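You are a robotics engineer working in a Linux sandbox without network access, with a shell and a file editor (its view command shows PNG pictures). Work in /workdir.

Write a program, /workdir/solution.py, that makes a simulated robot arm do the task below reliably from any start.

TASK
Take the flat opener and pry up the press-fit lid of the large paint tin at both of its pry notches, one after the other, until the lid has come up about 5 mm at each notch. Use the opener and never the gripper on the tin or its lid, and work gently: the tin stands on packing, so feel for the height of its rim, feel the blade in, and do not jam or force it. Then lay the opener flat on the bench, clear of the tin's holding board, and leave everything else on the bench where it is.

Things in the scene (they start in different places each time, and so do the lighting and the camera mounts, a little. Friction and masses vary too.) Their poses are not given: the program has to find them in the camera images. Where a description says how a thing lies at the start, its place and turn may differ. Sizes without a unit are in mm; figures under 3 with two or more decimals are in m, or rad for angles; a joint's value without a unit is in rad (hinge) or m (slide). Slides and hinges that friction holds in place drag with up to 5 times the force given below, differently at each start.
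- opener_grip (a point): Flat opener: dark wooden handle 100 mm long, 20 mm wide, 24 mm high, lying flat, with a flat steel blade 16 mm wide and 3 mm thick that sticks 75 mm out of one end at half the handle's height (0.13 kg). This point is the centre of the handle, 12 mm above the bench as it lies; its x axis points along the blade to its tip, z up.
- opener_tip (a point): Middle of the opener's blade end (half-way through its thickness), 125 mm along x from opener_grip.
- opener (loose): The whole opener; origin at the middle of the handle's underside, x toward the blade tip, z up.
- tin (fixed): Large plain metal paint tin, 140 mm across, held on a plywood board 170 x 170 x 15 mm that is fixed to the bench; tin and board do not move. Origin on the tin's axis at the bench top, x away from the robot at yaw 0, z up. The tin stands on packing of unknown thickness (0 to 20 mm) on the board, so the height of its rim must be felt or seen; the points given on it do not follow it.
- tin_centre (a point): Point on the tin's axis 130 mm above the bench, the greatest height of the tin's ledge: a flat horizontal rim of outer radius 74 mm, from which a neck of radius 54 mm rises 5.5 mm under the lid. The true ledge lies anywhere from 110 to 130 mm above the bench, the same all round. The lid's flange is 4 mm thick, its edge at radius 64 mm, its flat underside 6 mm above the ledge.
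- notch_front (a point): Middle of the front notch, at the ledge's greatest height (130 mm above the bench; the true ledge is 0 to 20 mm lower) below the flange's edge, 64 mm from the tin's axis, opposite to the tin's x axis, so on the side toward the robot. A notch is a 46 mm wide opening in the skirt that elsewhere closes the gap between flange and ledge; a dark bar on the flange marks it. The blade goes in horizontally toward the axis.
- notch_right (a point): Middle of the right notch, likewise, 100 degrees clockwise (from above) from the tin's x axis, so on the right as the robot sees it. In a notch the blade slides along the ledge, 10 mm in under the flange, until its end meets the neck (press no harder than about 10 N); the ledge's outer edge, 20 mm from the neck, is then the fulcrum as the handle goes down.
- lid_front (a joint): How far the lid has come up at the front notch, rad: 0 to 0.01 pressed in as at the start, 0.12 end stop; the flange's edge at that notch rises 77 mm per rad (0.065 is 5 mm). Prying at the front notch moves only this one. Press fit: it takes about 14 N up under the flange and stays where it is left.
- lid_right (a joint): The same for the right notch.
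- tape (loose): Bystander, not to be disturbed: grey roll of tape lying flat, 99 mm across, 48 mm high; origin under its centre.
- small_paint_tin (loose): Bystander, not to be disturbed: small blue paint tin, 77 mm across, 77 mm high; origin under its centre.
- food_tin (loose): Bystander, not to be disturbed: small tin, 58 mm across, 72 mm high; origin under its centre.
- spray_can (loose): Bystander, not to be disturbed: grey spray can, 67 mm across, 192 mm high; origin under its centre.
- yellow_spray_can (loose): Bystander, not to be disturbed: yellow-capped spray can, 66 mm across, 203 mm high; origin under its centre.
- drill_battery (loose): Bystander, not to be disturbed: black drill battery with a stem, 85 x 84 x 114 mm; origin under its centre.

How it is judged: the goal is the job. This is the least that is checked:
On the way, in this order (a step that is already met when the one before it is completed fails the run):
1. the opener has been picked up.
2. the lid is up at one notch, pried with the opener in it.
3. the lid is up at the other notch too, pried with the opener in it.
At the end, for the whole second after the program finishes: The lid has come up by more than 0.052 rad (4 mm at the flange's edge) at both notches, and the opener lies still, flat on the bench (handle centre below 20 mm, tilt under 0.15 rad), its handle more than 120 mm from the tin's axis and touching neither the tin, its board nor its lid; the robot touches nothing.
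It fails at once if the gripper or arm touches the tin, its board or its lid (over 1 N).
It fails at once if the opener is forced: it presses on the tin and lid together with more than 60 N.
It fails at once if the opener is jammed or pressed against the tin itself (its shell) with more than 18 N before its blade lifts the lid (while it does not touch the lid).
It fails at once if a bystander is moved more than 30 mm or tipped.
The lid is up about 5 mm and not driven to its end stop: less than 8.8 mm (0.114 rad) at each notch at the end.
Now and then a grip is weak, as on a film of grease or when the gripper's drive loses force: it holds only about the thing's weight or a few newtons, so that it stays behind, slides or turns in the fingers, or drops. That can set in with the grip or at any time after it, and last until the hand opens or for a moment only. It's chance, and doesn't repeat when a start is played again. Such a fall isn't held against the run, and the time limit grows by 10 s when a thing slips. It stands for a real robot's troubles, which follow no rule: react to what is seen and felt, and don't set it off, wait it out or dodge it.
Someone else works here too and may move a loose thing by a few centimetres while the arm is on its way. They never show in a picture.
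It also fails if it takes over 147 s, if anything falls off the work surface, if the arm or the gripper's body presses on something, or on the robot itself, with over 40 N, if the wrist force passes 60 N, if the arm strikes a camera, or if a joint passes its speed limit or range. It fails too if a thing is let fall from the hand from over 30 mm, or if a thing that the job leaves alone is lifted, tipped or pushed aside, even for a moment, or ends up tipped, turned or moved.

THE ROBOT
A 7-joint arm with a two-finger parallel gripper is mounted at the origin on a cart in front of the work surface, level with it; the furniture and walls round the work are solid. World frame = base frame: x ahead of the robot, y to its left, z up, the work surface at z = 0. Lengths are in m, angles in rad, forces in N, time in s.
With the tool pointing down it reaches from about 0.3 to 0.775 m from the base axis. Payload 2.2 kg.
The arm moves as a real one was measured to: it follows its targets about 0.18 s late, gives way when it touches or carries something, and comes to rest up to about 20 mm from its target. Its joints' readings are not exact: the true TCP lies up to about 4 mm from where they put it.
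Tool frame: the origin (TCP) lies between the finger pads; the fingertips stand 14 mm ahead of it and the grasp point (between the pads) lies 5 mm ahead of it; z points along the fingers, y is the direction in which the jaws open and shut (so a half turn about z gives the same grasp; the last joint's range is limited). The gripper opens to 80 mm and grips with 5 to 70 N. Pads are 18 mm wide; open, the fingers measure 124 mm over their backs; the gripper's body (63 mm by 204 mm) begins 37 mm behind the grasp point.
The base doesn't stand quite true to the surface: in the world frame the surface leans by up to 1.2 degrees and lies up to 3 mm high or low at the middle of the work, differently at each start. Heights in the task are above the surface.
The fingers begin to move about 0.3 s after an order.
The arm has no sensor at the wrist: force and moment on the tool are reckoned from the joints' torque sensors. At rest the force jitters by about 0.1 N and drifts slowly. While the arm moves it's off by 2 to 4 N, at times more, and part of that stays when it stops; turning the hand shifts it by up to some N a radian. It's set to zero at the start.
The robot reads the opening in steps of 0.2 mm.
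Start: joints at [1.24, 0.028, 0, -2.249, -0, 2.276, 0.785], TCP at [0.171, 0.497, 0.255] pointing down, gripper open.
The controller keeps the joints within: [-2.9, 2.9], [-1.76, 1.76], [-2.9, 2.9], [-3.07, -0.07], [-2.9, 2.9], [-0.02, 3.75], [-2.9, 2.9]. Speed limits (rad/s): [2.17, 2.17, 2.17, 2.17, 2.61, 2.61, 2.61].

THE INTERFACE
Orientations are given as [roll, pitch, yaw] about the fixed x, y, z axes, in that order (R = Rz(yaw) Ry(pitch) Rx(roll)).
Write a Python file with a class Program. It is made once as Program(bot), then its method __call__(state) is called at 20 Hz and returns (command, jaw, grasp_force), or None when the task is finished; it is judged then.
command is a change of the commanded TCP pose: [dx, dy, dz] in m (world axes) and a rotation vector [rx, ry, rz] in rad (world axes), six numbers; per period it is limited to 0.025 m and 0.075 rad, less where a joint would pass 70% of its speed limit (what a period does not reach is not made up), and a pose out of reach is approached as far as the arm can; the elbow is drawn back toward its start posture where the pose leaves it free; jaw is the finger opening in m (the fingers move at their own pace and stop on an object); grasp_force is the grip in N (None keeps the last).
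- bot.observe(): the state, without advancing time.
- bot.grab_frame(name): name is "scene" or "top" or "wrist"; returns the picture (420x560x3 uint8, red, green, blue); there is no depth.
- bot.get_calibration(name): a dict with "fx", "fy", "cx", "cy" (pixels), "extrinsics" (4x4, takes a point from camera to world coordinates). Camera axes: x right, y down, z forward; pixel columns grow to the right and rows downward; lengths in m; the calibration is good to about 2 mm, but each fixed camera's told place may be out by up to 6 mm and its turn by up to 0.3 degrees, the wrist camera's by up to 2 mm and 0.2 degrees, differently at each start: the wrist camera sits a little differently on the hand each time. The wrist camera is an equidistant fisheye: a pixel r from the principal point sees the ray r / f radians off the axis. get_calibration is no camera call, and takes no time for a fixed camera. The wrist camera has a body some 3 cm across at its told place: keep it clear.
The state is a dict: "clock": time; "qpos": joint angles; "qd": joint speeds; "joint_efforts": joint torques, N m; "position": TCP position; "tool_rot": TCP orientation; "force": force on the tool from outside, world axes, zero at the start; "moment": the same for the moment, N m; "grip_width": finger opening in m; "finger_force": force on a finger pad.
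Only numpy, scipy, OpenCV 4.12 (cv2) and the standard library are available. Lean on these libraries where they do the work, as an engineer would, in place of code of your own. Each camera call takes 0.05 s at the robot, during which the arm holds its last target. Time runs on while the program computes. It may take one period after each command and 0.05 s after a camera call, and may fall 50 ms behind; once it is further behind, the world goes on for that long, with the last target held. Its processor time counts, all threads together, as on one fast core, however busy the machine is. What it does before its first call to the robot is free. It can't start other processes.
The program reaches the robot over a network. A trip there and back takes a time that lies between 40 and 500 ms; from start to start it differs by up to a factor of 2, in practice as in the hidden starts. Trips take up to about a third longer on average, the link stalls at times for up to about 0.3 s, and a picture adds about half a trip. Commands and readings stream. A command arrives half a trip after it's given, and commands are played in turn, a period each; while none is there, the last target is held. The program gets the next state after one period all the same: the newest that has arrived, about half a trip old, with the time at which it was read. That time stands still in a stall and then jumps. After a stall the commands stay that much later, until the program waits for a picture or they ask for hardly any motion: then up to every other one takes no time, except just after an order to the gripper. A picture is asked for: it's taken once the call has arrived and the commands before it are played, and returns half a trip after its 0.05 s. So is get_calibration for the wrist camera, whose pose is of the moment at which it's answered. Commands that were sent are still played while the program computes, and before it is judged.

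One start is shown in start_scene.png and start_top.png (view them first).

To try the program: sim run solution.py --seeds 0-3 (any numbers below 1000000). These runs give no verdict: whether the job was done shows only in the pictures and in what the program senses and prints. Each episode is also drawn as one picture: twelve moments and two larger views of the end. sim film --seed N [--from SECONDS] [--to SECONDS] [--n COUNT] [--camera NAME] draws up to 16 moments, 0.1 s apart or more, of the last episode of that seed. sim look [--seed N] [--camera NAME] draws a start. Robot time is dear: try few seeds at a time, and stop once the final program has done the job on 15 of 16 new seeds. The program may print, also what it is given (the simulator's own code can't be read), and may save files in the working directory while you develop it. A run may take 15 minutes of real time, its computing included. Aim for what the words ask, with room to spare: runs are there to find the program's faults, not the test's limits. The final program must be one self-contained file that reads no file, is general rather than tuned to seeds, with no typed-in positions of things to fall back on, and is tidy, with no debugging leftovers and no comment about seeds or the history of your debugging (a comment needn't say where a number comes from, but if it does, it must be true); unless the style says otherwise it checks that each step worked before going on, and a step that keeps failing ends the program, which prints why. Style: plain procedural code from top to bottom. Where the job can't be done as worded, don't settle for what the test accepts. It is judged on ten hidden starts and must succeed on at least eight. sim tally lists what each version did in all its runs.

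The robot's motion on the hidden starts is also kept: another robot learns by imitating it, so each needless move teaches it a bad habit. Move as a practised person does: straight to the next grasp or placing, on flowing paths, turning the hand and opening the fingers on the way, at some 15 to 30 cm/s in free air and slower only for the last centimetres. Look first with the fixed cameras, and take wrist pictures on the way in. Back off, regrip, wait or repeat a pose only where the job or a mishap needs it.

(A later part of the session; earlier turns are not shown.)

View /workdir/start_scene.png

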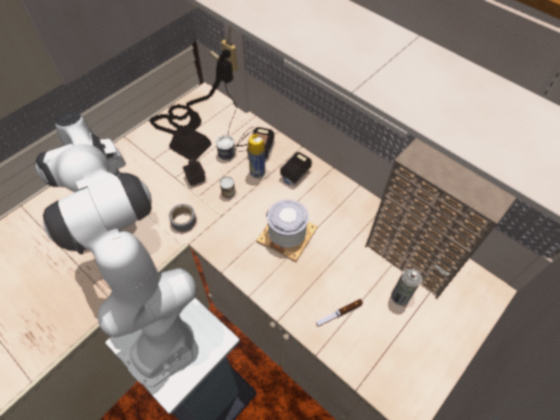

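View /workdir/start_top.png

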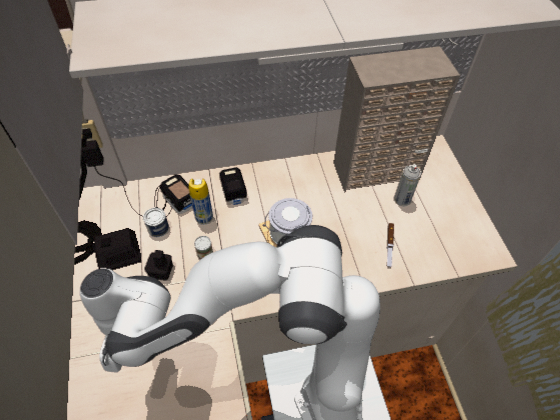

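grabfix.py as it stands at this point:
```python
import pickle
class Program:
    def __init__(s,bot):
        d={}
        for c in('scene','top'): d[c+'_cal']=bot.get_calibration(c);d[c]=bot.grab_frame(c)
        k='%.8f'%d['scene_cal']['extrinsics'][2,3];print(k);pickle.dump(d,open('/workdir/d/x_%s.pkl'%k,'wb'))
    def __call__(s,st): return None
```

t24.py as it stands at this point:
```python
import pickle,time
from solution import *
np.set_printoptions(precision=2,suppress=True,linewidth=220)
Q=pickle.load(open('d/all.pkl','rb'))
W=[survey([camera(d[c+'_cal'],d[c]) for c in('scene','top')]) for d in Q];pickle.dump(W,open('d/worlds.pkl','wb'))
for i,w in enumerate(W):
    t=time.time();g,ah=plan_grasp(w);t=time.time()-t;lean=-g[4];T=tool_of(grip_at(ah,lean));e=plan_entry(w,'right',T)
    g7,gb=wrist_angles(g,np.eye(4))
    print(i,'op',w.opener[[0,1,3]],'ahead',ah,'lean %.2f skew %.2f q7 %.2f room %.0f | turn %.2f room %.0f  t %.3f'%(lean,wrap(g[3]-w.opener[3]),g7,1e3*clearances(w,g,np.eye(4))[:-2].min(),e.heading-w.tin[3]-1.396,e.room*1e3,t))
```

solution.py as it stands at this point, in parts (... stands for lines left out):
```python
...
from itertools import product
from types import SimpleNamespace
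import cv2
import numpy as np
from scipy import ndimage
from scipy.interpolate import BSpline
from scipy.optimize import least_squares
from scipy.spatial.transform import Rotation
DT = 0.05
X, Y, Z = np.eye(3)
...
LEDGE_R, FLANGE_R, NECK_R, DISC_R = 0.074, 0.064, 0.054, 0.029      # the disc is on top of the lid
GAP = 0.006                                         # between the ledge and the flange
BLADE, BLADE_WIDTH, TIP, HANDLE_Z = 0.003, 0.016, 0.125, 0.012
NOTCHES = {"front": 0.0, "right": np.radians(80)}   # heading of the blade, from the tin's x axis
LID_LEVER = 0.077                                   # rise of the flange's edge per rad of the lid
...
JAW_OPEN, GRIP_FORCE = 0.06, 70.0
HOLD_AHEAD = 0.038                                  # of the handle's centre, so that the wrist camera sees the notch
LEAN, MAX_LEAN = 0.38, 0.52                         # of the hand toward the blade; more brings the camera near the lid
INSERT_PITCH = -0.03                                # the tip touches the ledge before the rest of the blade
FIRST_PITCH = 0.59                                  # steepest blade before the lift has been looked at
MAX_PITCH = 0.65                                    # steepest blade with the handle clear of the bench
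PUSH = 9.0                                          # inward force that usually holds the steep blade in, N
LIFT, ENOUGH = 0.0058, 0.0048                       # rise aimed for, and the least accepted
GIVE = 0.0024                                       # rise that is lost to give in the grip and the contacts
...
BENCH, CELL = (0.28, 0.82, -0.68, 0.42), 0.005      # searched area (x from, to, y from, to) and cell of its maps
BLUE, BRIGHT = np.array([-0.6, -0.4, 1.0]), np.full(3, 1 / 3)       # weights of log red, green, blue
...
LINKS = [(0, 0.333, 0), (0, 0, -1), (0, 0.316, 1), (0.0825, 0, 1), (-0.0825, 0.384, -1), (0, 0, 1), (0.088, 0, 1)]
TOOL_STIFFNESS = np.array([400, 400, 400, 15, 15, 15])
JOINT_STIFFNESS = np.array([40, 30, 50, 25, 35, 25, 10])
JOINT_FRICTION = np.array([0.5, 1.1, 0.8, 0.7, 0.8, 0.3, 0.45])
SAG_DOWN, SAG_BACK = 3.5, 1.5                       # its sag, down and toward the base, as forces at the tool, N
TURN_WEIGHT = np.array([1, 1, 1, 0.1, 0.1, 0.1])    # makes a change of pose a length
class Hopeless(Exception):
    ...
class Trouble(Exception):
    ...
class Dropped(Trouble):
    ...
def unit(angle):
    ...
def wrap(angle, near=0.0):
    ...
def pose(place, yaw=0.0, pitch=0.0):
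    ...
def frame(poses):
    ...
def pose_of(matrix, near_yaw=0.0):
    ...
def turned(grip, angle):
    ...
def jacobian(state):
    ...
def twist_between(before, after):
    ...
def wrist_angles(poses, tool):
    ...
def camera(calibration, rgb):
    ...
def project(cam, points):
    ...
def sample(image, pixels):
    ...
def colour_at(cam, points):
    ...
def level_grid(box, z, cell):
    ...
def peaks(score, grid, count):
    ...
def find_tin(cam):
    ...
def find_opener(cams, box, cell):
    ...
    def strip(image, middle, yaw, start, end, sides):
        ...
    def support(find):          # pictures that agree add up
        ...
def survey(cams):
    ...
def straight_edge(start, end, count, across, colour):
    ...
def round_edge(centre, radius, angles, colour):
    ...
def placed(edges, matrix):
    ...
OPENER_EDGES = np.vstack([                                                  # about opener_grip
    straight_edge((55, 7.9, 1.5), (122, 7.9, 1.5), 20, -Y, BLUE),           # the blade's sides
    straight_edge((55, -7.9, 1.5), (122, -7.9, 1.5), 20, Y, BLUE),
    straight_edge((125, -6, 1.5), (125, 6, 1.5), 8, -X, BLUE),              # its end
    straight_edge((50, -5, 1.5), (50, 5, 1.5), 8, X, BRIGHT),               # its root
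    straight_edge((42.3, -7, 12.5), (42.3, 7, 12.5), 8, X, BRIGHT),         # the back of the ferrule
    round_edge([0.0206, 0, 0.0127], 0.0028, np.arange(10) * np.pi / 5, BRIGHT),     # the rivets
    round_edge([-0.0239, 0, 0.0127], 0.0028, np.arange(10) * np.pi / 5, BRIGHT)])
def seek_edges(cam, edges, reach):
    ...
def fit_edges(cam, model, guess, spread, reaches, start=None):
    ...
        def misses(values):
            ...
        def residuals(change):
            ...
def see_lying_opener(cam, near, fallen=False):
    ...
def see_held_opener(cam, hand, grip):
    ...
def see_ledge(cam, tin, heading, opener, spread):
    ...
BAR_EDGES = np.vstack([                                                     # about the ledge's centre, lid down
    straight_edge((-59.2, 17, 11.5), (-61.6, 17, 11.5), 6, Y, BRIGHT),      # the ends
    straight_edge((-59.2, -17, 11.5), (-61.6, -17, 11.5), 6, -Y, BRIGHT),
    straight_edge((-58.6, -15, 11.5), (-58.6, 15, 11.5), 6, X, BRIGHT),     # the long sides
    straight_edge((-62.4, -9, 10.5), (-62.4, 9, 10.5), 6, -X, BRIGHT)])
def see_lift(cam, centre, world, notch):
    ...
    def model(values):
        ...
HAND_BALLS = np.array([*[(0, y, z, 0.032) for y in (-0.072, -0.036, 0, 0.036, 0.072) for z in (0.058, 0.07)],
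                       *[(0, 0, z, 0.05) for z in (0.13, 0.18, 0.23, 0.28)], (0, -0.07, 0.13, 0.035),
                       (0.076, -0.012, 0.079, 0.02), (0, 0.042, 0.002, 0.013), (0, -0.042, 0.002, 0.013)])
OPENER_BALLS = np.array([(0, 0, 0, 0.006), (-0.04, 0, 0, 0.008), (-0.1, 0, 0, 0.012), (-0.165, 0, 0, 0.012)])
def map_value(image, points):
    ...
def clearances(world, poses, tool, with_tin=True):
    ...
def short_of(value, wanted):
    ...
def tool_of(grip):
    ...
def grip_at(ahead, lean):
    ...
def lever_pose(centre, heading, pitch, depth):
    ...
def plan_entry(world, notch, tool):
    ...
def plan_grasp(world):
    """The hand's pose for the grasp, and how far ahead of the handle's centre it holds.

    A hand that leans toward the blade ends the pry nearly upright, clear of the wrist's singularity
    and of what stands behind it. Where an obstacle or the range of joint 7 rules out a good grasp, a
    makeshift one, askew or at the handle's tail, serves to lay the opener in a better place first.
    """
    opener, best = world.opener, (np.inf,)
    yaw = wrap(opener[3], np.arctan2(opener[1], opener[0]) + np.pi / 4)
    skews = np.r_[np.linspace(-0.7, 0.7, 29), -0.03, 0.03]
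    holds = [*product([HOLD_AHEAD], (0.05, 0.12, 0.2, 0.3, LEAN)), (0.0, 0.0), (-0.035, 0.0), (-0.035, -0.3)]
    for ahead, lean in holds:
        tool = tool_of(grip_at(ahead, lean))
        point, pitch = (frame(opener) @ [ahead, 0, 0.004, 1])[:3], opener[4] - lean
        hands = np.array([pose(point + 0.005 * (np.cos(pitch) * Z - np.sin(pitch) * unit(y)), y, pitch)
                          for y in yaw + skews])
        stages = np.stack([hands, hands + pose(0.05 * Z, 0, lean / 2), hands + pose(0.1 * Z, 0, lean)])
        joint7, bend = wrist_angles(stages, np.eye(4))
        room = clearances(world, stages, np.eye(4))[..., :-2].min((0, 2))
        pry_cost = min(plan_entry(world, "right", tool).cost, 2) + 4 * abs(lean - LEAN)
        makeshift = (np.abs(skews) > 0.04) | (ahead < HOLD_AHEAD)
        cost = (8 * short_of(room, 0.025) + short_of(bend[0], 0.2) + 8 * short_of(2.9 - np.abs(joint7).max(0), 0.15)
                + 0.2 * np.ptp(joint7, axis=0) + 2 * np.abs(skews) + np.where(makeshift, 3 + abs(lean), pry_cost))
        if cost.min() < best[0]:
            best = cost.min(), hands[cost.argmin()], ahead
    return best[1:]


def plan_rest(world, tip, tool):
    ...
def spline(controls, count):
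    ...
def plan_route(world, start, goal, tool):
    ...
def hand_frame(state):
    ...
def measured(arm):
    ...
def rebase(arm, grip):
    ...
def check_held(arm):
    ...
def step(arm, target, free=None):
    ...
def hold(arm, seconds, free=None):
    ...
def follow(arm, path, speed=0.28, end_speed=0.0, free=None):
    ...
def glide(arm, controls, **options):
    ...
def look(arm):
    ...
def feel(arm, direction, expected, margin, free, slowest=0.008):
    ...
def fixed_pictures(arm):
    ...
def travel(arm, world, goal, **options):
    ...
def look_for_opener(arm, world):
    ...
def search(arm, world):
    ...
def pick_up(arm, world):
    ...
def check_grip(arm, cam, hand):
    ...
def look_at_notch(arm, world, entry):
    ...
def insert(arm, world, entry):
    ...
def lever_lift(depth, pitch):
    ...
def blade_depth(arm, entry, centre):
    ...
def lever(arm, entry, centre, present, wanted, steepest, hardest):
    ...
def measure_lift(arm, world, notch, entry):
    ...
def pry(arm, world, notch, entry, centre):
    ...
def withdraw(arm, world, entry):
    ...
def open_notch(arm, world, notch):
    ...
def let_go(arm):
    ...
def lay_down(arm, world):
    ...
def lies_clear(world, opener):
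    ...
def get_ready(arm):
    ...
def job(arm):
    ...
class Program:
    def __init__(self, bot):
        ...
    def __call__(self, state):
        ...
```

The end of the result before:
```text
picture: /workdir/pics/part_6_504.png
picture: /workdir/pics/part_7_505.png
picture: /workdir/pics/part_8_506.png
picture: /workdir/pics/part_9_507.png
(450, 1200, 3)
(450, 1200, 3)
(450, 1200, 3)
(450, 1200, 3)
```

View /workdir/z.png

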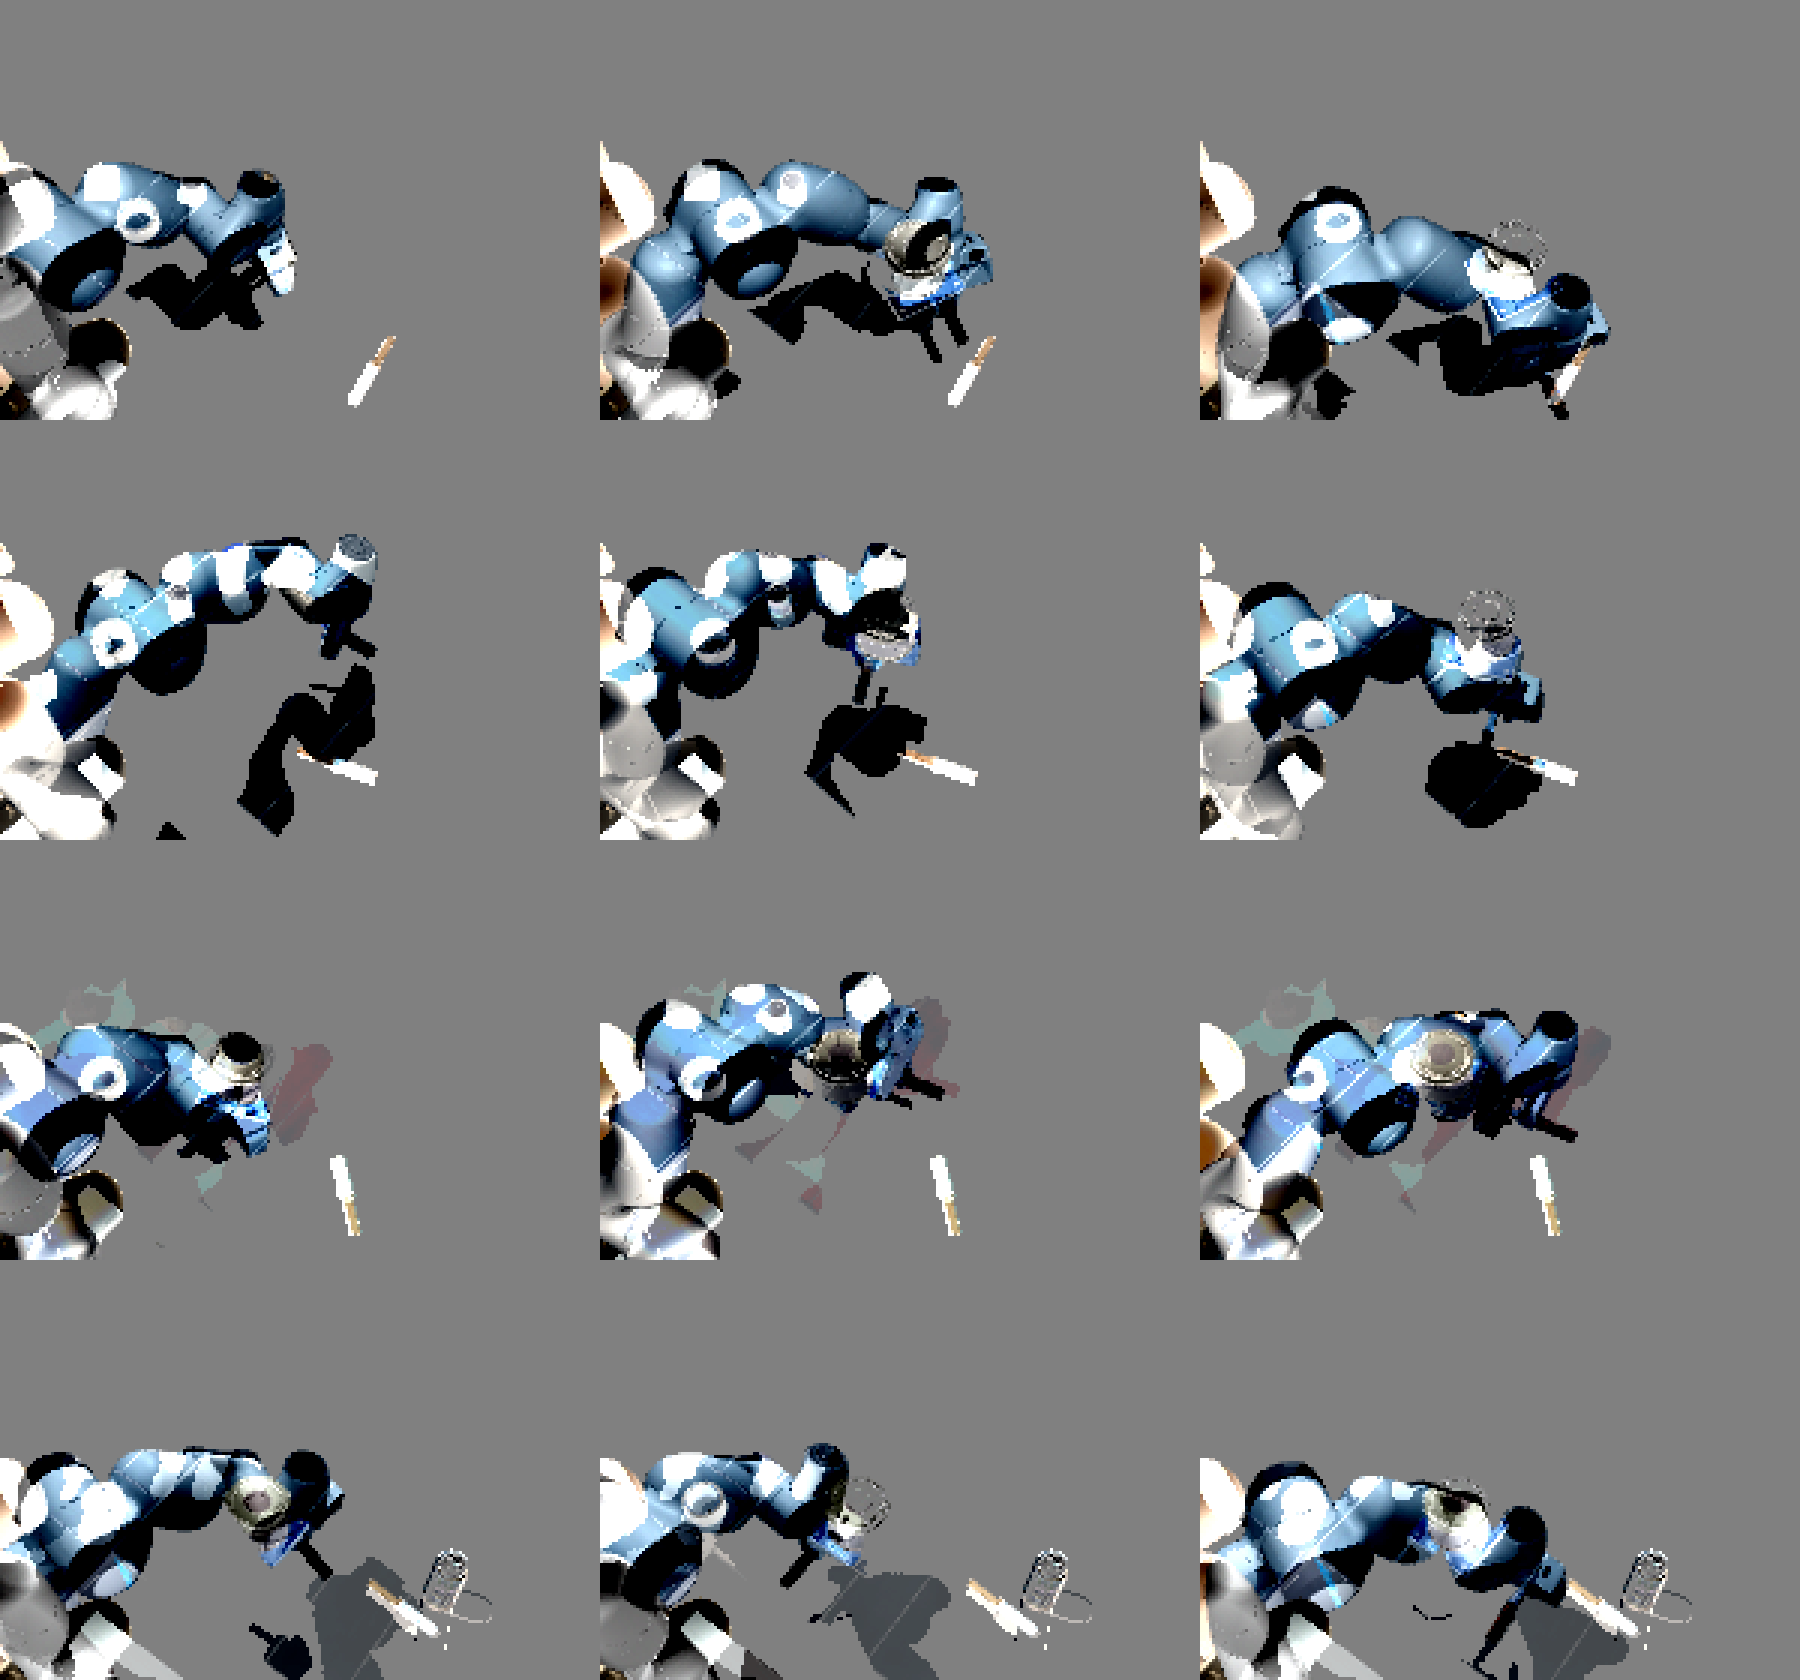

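```bash
cd /workdir && cat > stop3.py <<'E'
def look_at_notch(arm,w,e):
    watch = pose(w.tin[:3] + e.shift - (0.059 + arm.tool[0, 3]) * e.inward + 0.045 * Z, e.heading)
    yield from travel(arm, w, pose_of(frame(watch) @ arm.tool, e.heading))
    print('cans',w.cans,'opener',w.opener,'grip',arm.grip)
    pickle.dump(dict(vars(w)),open('/workdir/d/w507.pkl','wb'))
    raise Hopeless('stop')
_fp=fixed_pictures
def fixed_pictures(arm):
    c=_fp(arm);pickle.dump(c,open('/workdir/d/fixed507.pkl','wb'));return c
E
sim film --seed 507 --from 5.5 --to 11.5 --n 16 --camera scene; sim film --seed 507 --from 5.5 --to 11.5 --n 16 --camera top; python3 - <<'E'
import cv2,glob,numpy as np,os
fs=sorted(glob.glob('pics/part_*_507.png'),key=os.path.getmtime)[-2:]
a=cv2.imread(fs[0]);t=[a[225*r:225*r+225,300*c:300*c+300] for r in range(4) for c in range(4)]
t=[cv2.resize(np.vstack([x[:14,:110],x[100:190,140:250]]),None,fx=4,fy=4,interpolation=cv2.INTER_CUBIC) for x in t]
cv2.imwrite('z.png',np.vstack([np.hstack(t[i:i+4]) for i in range(0,16,4)]))
E
```

View /workdir/z.png

```text
picture: /workdir/pics/part_10_507.png
picture: /workdir/pics/part_11_507.png
```

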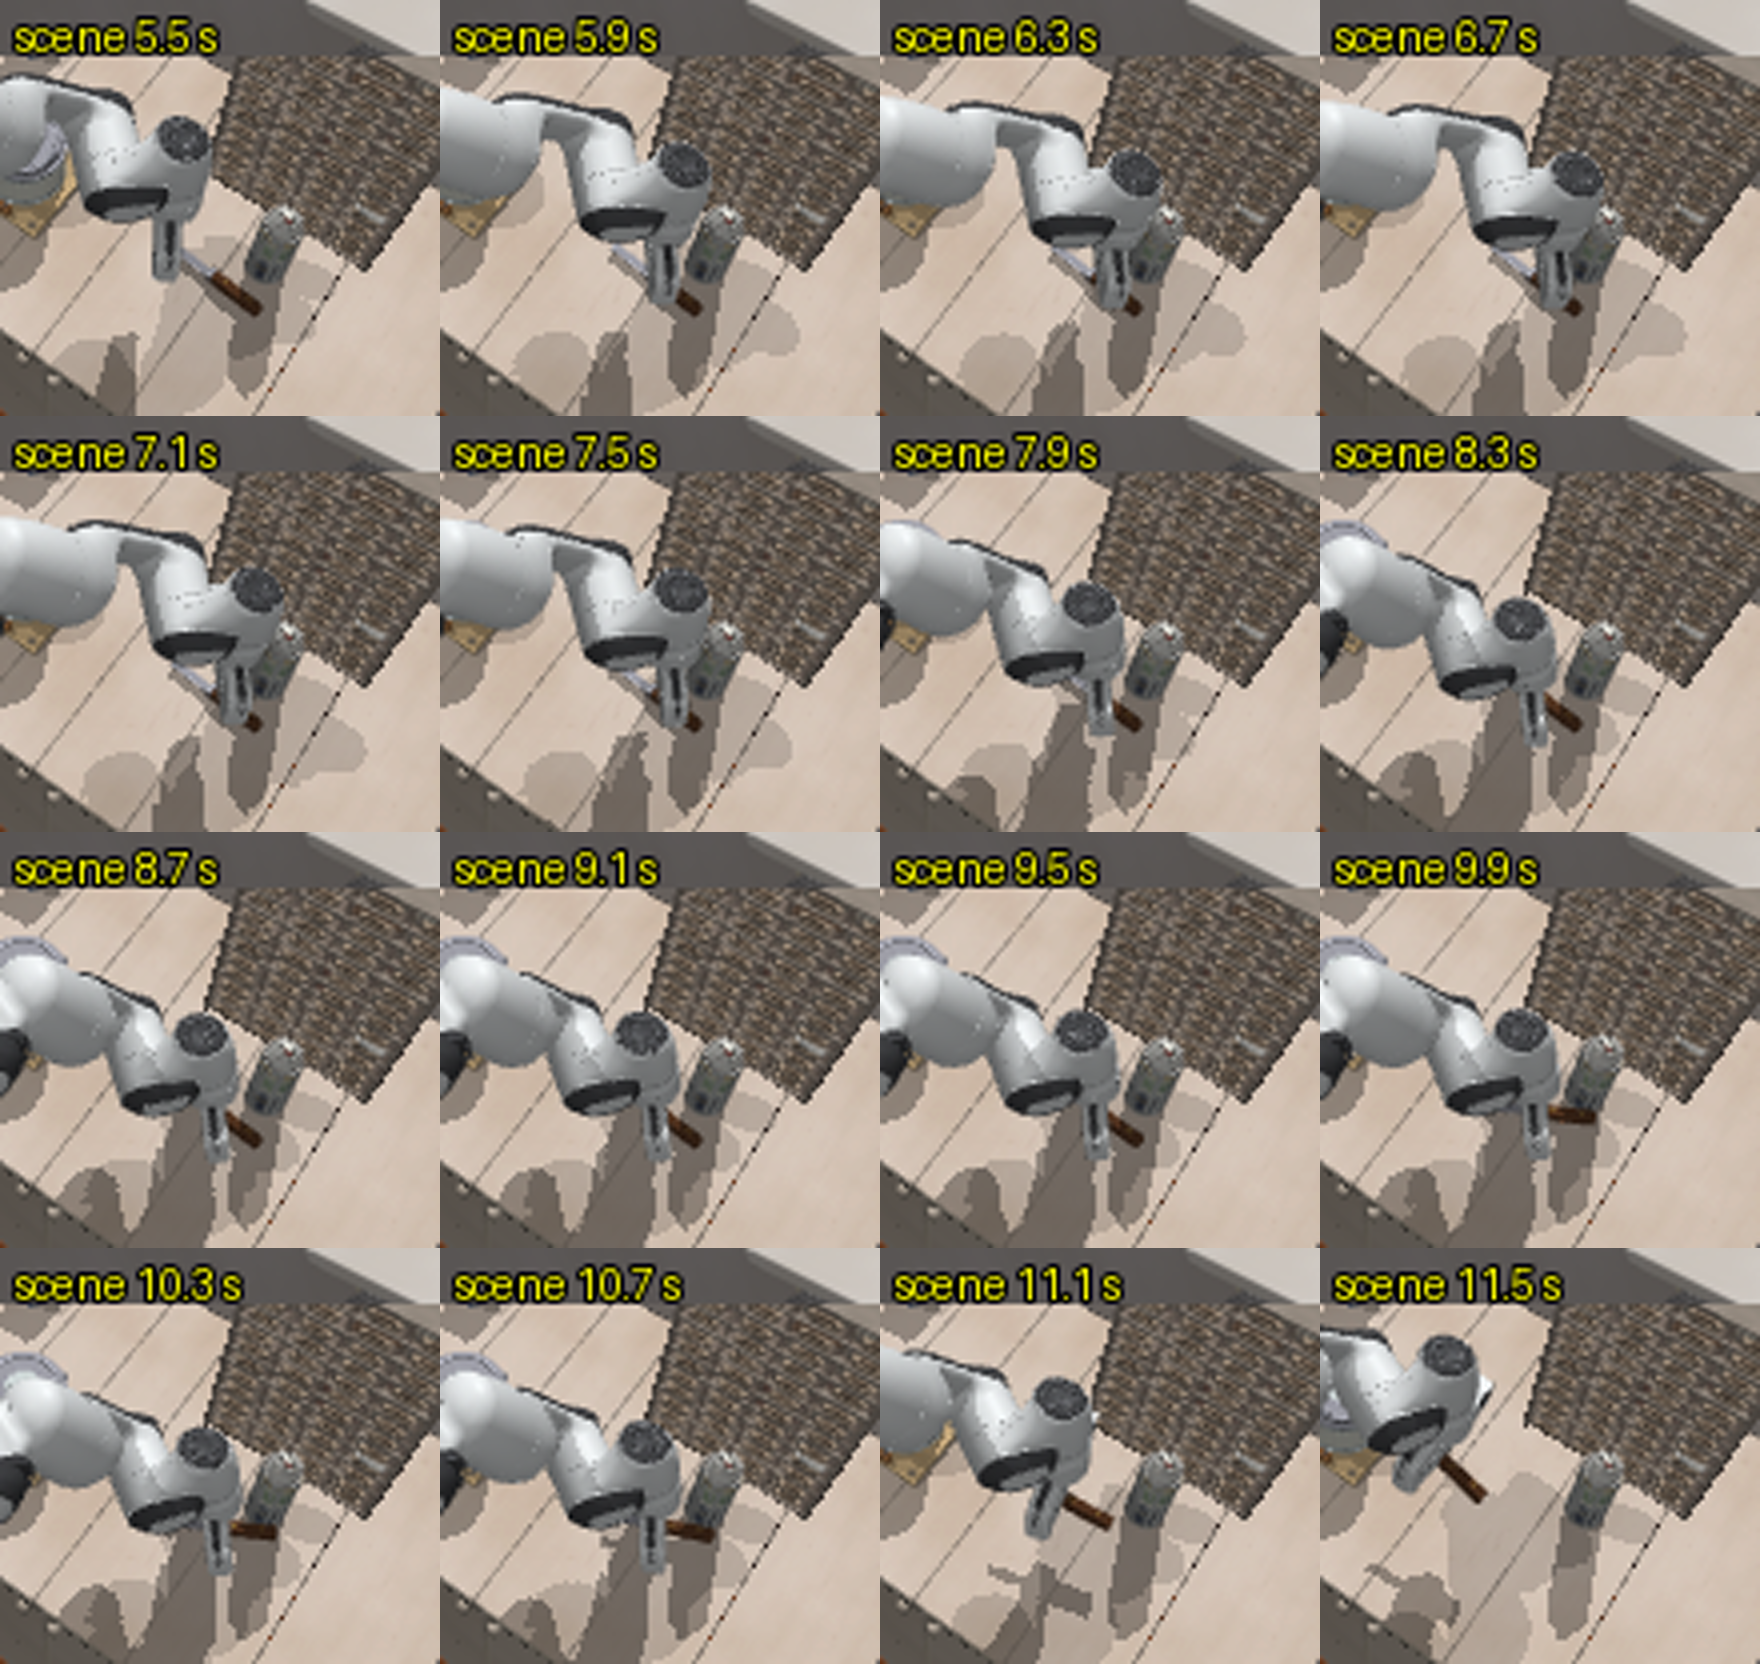

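```bash
cd /workdir && sim run grabfix.py --seeds 507 | sed -n 4p; python3 - <<'E'
s=open('solution.py').read()
def rep(a,b):
    global s
    assert s.count(a)==1,a
    s=s.replace(a,b)
rep('''        room = clearances(world, stages, np.eye(4))[..., :-2].min((0, 2))
''','''        room = clearances(world, stages, np.eye(4))[..., :-2].min((0, 2))
        # The closing fingers swing the opener into line with the hand: that must not bring it near anything.
        tips = np.array([pose(point + (TIP - ahead) * unit(y), y) for y in (yaw, *hands[:, 3])])
        swing = clearances(world, tips, tool, with_tin=False)[:, -len(OPENER_BALLS):]
        room = np.minimum(room, (swing[1:] + (0.025 - swing[0]).clip(0)).min(1) - 0.01 * np.abs(skews))
''')
open('solution.py','w').write(s)
E
cat > t53.py <<'E'
import pickle,glob,os,numpy as np
import keep6 as K, solution as S
from solution import *
Q=[pickle.load(open(f,'rb')) for f in sorted(glob.glob('d/x_*'),key=os.path.getmtime)[::-1]]+pickle.load(open('d/all.pkl','rb'))
W=[survey([camera(d[c+'_cal'],d[c]) for c in('scene','top')]) for d in Q];pickle.dump(W,open('d/worlds.pkl','wb'))
def info(m,w):
    g,ah=m.plan_grasp(w);lean=-g[4];T=tool_of(grip_at(ah,lean));o=w.opener
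    pt=o[:3]+ah*unit(o[3]);sw=[clearances(w,pose(pt+(TIP-ah)*unit(y),y),T,False)[-4:].min()*1e3 for y in(o[3],g[3])]
    return ah,lean,wrap(g[3]-o[3]),1e3*clearances(w,g,np.eye(4))[:-2].min(),*sw
F='ahead %.3f lean %.2f skew %.2f room %.0f opener %.0f->%.0f'
for i,w in enumerate(W):
    a,b=info(K,w),info(S,w)
    if a!=b or abs(a[2])>.04 or a[0]<.03: print(i,F%a,' => ',F%b if a!=b else 'same')
print('random')
rng=np.random.default_rng(0);A=[];B=[]
for k in range(300):
    w=W[k%len(W)];can=min(w.cans,key=lambda c:c[1])
    while 1:
        w.opener=pose([rng.uniform(.4,.62),rng.uniform(-.4,-.12),.012],rng.uniform(-3.14,3.14))
        b=w.opener[:3]+np.linspace(-.05,.125,10)[:,None]*unit(w.opener[3])
        d=np.linalg.norm((b-can)[:,:2],axis=1).min()
        if .06<d<.14 and np.linalg.norm((b-w.tin[:3])[:,:2],axis=1).min()>.14 and map_value(w.to_tall,b).min()>.02:break
    A.append(info(K,w));B.append(info(S,w))
for R in map(np.array,(A,B)): print('hand<5',(R[:,3]<5).sum(),'hand<12',(R[:,3]<12).sum(),'swing<8',(R[:,5]<8).sum(),'askew',(abs(R[:,2])>.04).sum(),'tail',(R[:,0]<.03).sum())
E
python3 t53.py
```

```text
    1.45706371
0 ahead 0.038 lean 0.20 skew 0.70 room 31 opener 40->-13  =>  ahead 0.038 lean 0.05 skew 0.40 room 9 opener 40->10
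2 ahead 0.038 lean 0.05 skew -0.25 room 37 opener 34->15  =>  ahead 0.038 lean 0.05 skew -0.20 room 33 opener 34->19
3 ahead 0.038 lean 0.05 skew -0.20 room 29 opener 18->33  =>  same
14 ahead -0.035 lean -0.00 skew 0.55 room 25 opener 27->-13  =>  ahead 0.038 lean 0.12 skew -0.03 room 10 opener 27->30
20 ahead 0.038 lean 0.05 skew 0.25 room 47 opener 122->139  =>  same
27 ahead -0.035 lean -0.00 skew -0.15 room 24 opener 74->74  =>  same
31 ahead 0.038 lean 0.05 skew -0.25 room 47 opener 15->16  =>  same
33 ahead -0.035 lean -0.00 skew 0.00 room 38 opener 71->71  =>  same
34 ahead -0.035 lean -0.30 skew -0.25 room -5 opener 30->16  =>  same
random
hand<5 11 hand<12 18 swing<8 7 askew 68 tail 96
hand<5 11 hand<12 20 swing<8 3 askew 67 tail 95
```

```bash
cd /workdir && awk 'length>120' solution.py; sim run solution.py --seeds 507,9 | grep -v -e drawn -e printed; sim tally | tail -1
```

```text
seed 507: ran (46.02 s, 0.53 s of it while the program computed)
  peaks (forces smoothed over 0.04 s; joint_speed as a share of its limit): {'wrist_N': 17.77, 'joint_speed': 0.71}
    Done. The lid is up by 5.8 mm (front), 6.2 mm (right)
seed 9: ran (54.57 s, 0.55 s of it while the program computed)
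  peaks (forces smoothed over 0.04 s; joint_speed as a share of its limit): {'wrist_N': 10.14, 'joint_speed': 0.53}; upsets: ['opener was moved 22 mm at 5.7 s']
    Done. The lid is up by 5.4 mm (front), 5.7 mm (right)
2 run
version 29, solution.py as it stands: 2 runs, on seeds 9,507; peak wrist force 18 N, highest fall 0 mm, largest shift of a thing to be left alone 0 mm
```

```bash
cd /workdir && cp solution.py keep7.py; for r in 600-603 604-607; do sim run solution.py --seeds $r | grep -v -e drawn -e printed; sim tally | tail -1; done
```

```text
seed 600: ran (43.78 s, 0.55 s of it while the program computed)
  peaks (forces smoothed over 0.04 s; joint_speed as a share of its limit): {'wrist_N': 9.07, 'joint_speed': 0.53}
    Done. The lid is up by 5.2 mm (front), 5.5 mm (right)
seed 601: ran (51.98 s, 0.61 s of it while the program computed)
  peaks (forces smoothed over 0.04 s; joint_speed as a share of its limit): {'wrist_N': 8.18, 'joint_speed': 0.54}
    Done. The lid is up by 5.2 mm (front), 6.0 mm (right)
seed 602: ran (44.21 s, 0.62 s of it while the program computed)
  peaks (forces smoothed over 0.04 s; joint_speed as a share of its limit): {'wrist_N': 11.93, 'joint_speed': 0.58}
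    Done. The lid is up by 5.5 mm (front), 5.2 mm (right)
seed 603: ran (54.16 s, 0.62 s of it while the program computed)
  peaks (forces smoothed over 0.04 s; joint_speed as a share of its limit): {'wrist_N': 9.49, 'joint_speed': 0.57}
    Done. The lid is up by 5.5 mm (front), 5.8 mm (right)
4 run
version 29, solution.py as it stands: 6 runs, on seeds 9,507,600-603; peak wrist force 18 N, highest fall 0 mm, largest shift of a thing to be left alone 0 mm
seed 604: ran (42.57 s, 0.54 s of it while the program computed)
  peaks (forces smoothed over 0.04 s; joint_speed as a share of its limit): {'wrist_N': 9.16, 'joint_speed': 0.53}; upsets: ['opener was moved 19 mm at 4.9 s']
    Done. The lid is up by 5.0 mm (front), 5.2 mm (right)
seed 605: ran (52.77 s, 0.65 s of it while the program computed)
  peaks (forces smoothed over 0.04 s; joint_speed as a share of its limit): {'wrist_N': 17.28, 'joint_speed': 0.7}
    At 31.4 s: the blade missed the ledge.
    Done. The lid is up by 4.8 mm (front), 5.3 mm (right)
seed 606: ran (45.28 s, 0.53 s of it while the program computed)
  peaks (forces smoothed over 0.04 s; joint_speed as a share of its limit): {'wrist_N': 11.12, 'joint_speed': 0.55}; upsets: ['opener was moved 31 mm at 4.6 s']
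    Done. The lid is up by 5.4 mm (front), 5.8 mm (right)
seed 607: ran (46.18 s, 0.53 s of it while the program computed)
  peaks (forces smoothed over 0.04 s; joint_speed as a share of its limit): {'wrist_N': 12.34, 'joint_speed': 0.52}; upsets: ['opener was moved 21 mm at 4.5 s']
    Done. The lid is up by 7.0 mm (front), 6.3 mm (right)
4 run
version 29, solution.py as it stands: 10 runs, on seeds 9,507,600-607; peak wrist force 18 N, highest fall 0 mm, largest shift of a thing to be left alone 0 mm
```

```bash
cd /workdir && for r in 608-611 612-615; do sim run solution.py --seeds $r | grep -v -e drawn -e printed; sim tally | tail -1; done
python3 - <<'E'
import cv2,glob,numpy as np
ims=[]
for s in range(600,616):
    f=sorted(glob.glob('pics/film_*_%d.png'%s))[-1];im=cv2.imread(f)[675:,:];im=cv2.resize(im,None,fx=.5,fy=.5,interpolation=cv2.INTER_AREA);cv2.putText(im,str(s),(5,215),0,.7,(0,255,255),2);ims.append(im)
ims+= [0*im]*2
cv2.imwrite('z.png',np.vstack([np.hstack(ims[i:i+3]) for i in range(0,18,3)]))
E
```

View /workdir/z.png

```text
seed 608: ran (56.73 s, 0.58 s of it while the program computed)
  peaks (forces smoothed over 0.04 s; joint_speed as a share of its limit): {'wrist_N': 10.01, 'joint_speed': 0.54}; upsets: ['opener was moved 16 mm at 5.3 s']
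    Done. The lid is up by 5.6 mm (front), 5.6 mm (right)
seed 609: ran (73.11 s, 0.82 s of it while the program computed)
  peaks (forces smoothed over 0.04 s; joint_speed as a share of its limit): {'wrist_N': 11.93, 'joint_speed': 0.53}; upsets: ['opener was moved 28 mm at 5.7 s']
    At 23.4 s: the opener has slipped in the fingers.
    Done. The lid is up by 6.1 mm (front), 5.8 mm (right)
seed 610: ran (45.04 s, 0.53 s of it while the program computed)
  peaks (forces smoothed over 0.04 s; joint_speed as a share of its limit): {'wrist_N': 12.06, 'joint_speed': 0.53}
    Done. The lid is up by 5.2 mm (front), 5.6 mm (right)
seed 611: ran (47.43 s, 0.57 s of it while the program computed)
  peaks (forces smoothed over 0.04 s; joint_speed as a share of its limit): {'wrist_N': 13.98, 'joint_speed': 0.55}
    Done. The lid is up by 8.1 mm (front), 6.0 mm (right)
4 run
version 29, solution.py as it stands: 14 runs, on seeds 9,507,600-611; peak wrist force 18 N, highest fall 0 mm, largest shift of a thing to be left alone 0 mm
seed 612: ran (45.05 s, 0.51 s of it while the program computed)
  peaks (forces smoothed over 0.04 s; joint_speed as a share of its limit): {'wrist_N': 11.38, 'joint_speed': 0.52}
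    Done. The lid is up by 6.6 mm (front), 4.9 mm (right)
seed 613: ran (54.08 s, 0.53 s of it while the program computed)
  peaks (forces smoothed over 0.04 s; joint_speed as a share of its limit): {'wrist_N': 9.05, 'joint_speed': 0.5}
    Done. The lid is up by 5.2 mm (front), 5.3 mm (right)
seed 614: ran (47.4 s, 0.58 s of it while the program computed)
  peaks (forces smoothed over 0.04 s; joint_speed as a share of its limit): {'wrist_N': 11.46, 'joint_speed': 0.53}
    Done. The lid is up by 5.5 mm (front), 6.2 mm (right)
seed 615: ran (57.43 s, 0.63 s of it while the program computed)
  peaks (forces smoothed over 0.04 s; joint_speed as a share of its limit): {'wrist_N': 9.64, 'joint_speed': 0.53}; upsets: ['opener was moved 25 mm at 5.5 s']
    Done. The lid is up by 6.3 mm (front), 5.9 mm (right)
4 run
version 29, solution.py as it stands: 18 runs, on seeds 9,507,600-615; peak wrist force 18 N, highest fall 1 mm, largest shift of a thing to be left alone 0 mm
```

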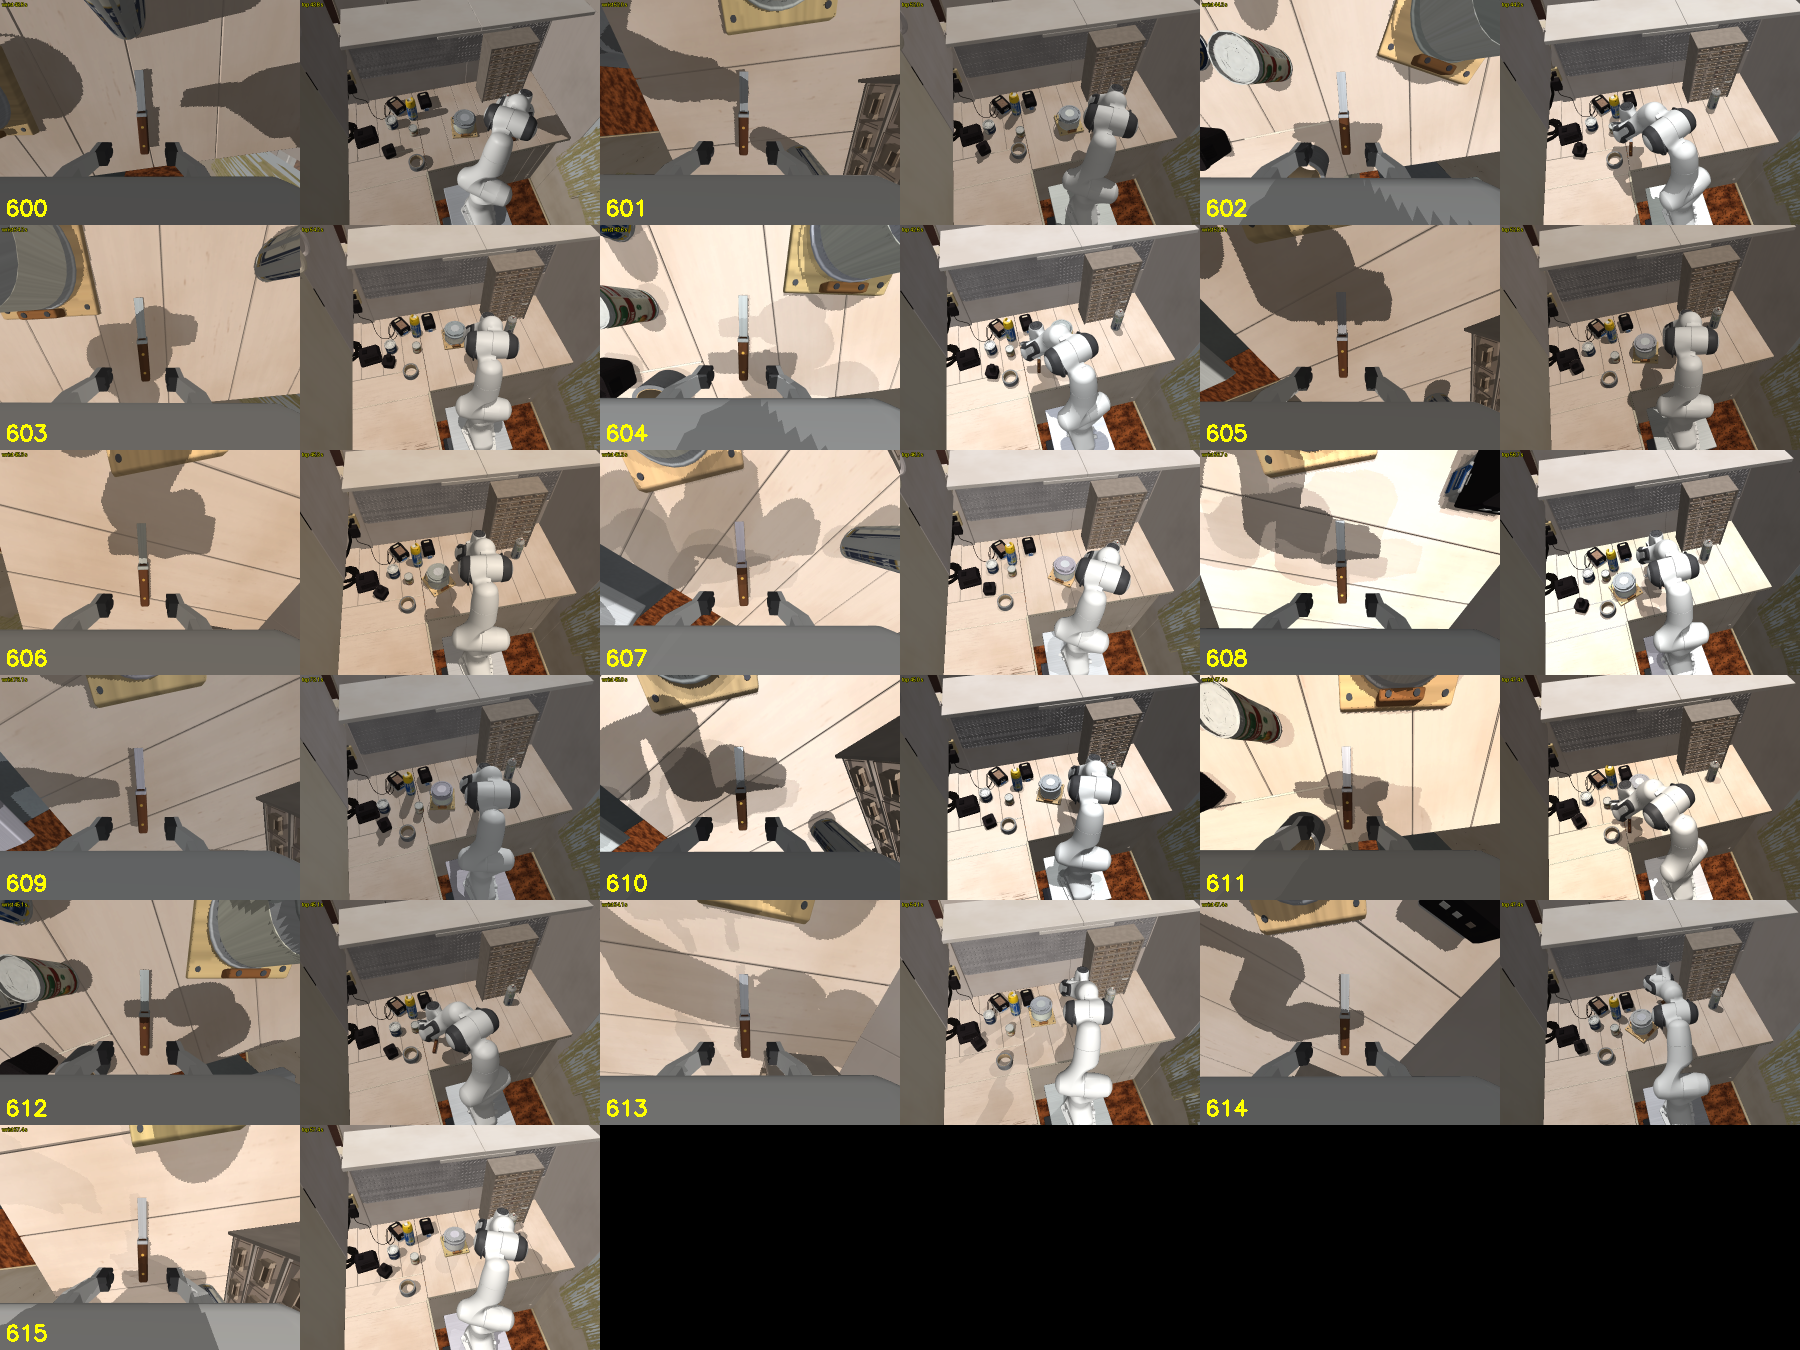

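```bash
cd /workdir && cmp solution.py keep7.py && echo same; grep -n -i -E "seed|debug|dbg|pickle|open\(|TODO " solution.py; grep -n "^import\|^from\|print(" solution.py; wc -l solution.py; sim tally | tail -1
```

```text
same
974:            if arm.grip is not None and world.todo and not (arm.slipped or arm.makeshift):
987:            elif world.todo or world.fallen or not lies_clear(world, seen):
8:from itertools import product
9:from types import SimpleNamespace
11:import cv2
12:import numpy as np
13:from scipy import ndimage
14:from scipy.interpolate import BSpline
15:from scipy.optimize import least_squares
16:from scipy.spatial.transform import Rotation
993:                print("Done. The lid is up by", ", ".join(f"{1000 * v:.1f} mm ({n})" for n, v in world.lifts.items()))
996:            print(f"At {arm.state['clock']:.1f} s: {trouble}.")
1021:            print(f"Giving up: {reason}.")
1022 solution.py
version 29, solution.py as it stands: 18 runs, on seeds 9,507,600-615; peak wrist force 18 N, highest fall 1 mm, largest shift of a thing to be left alone 0 mm
```

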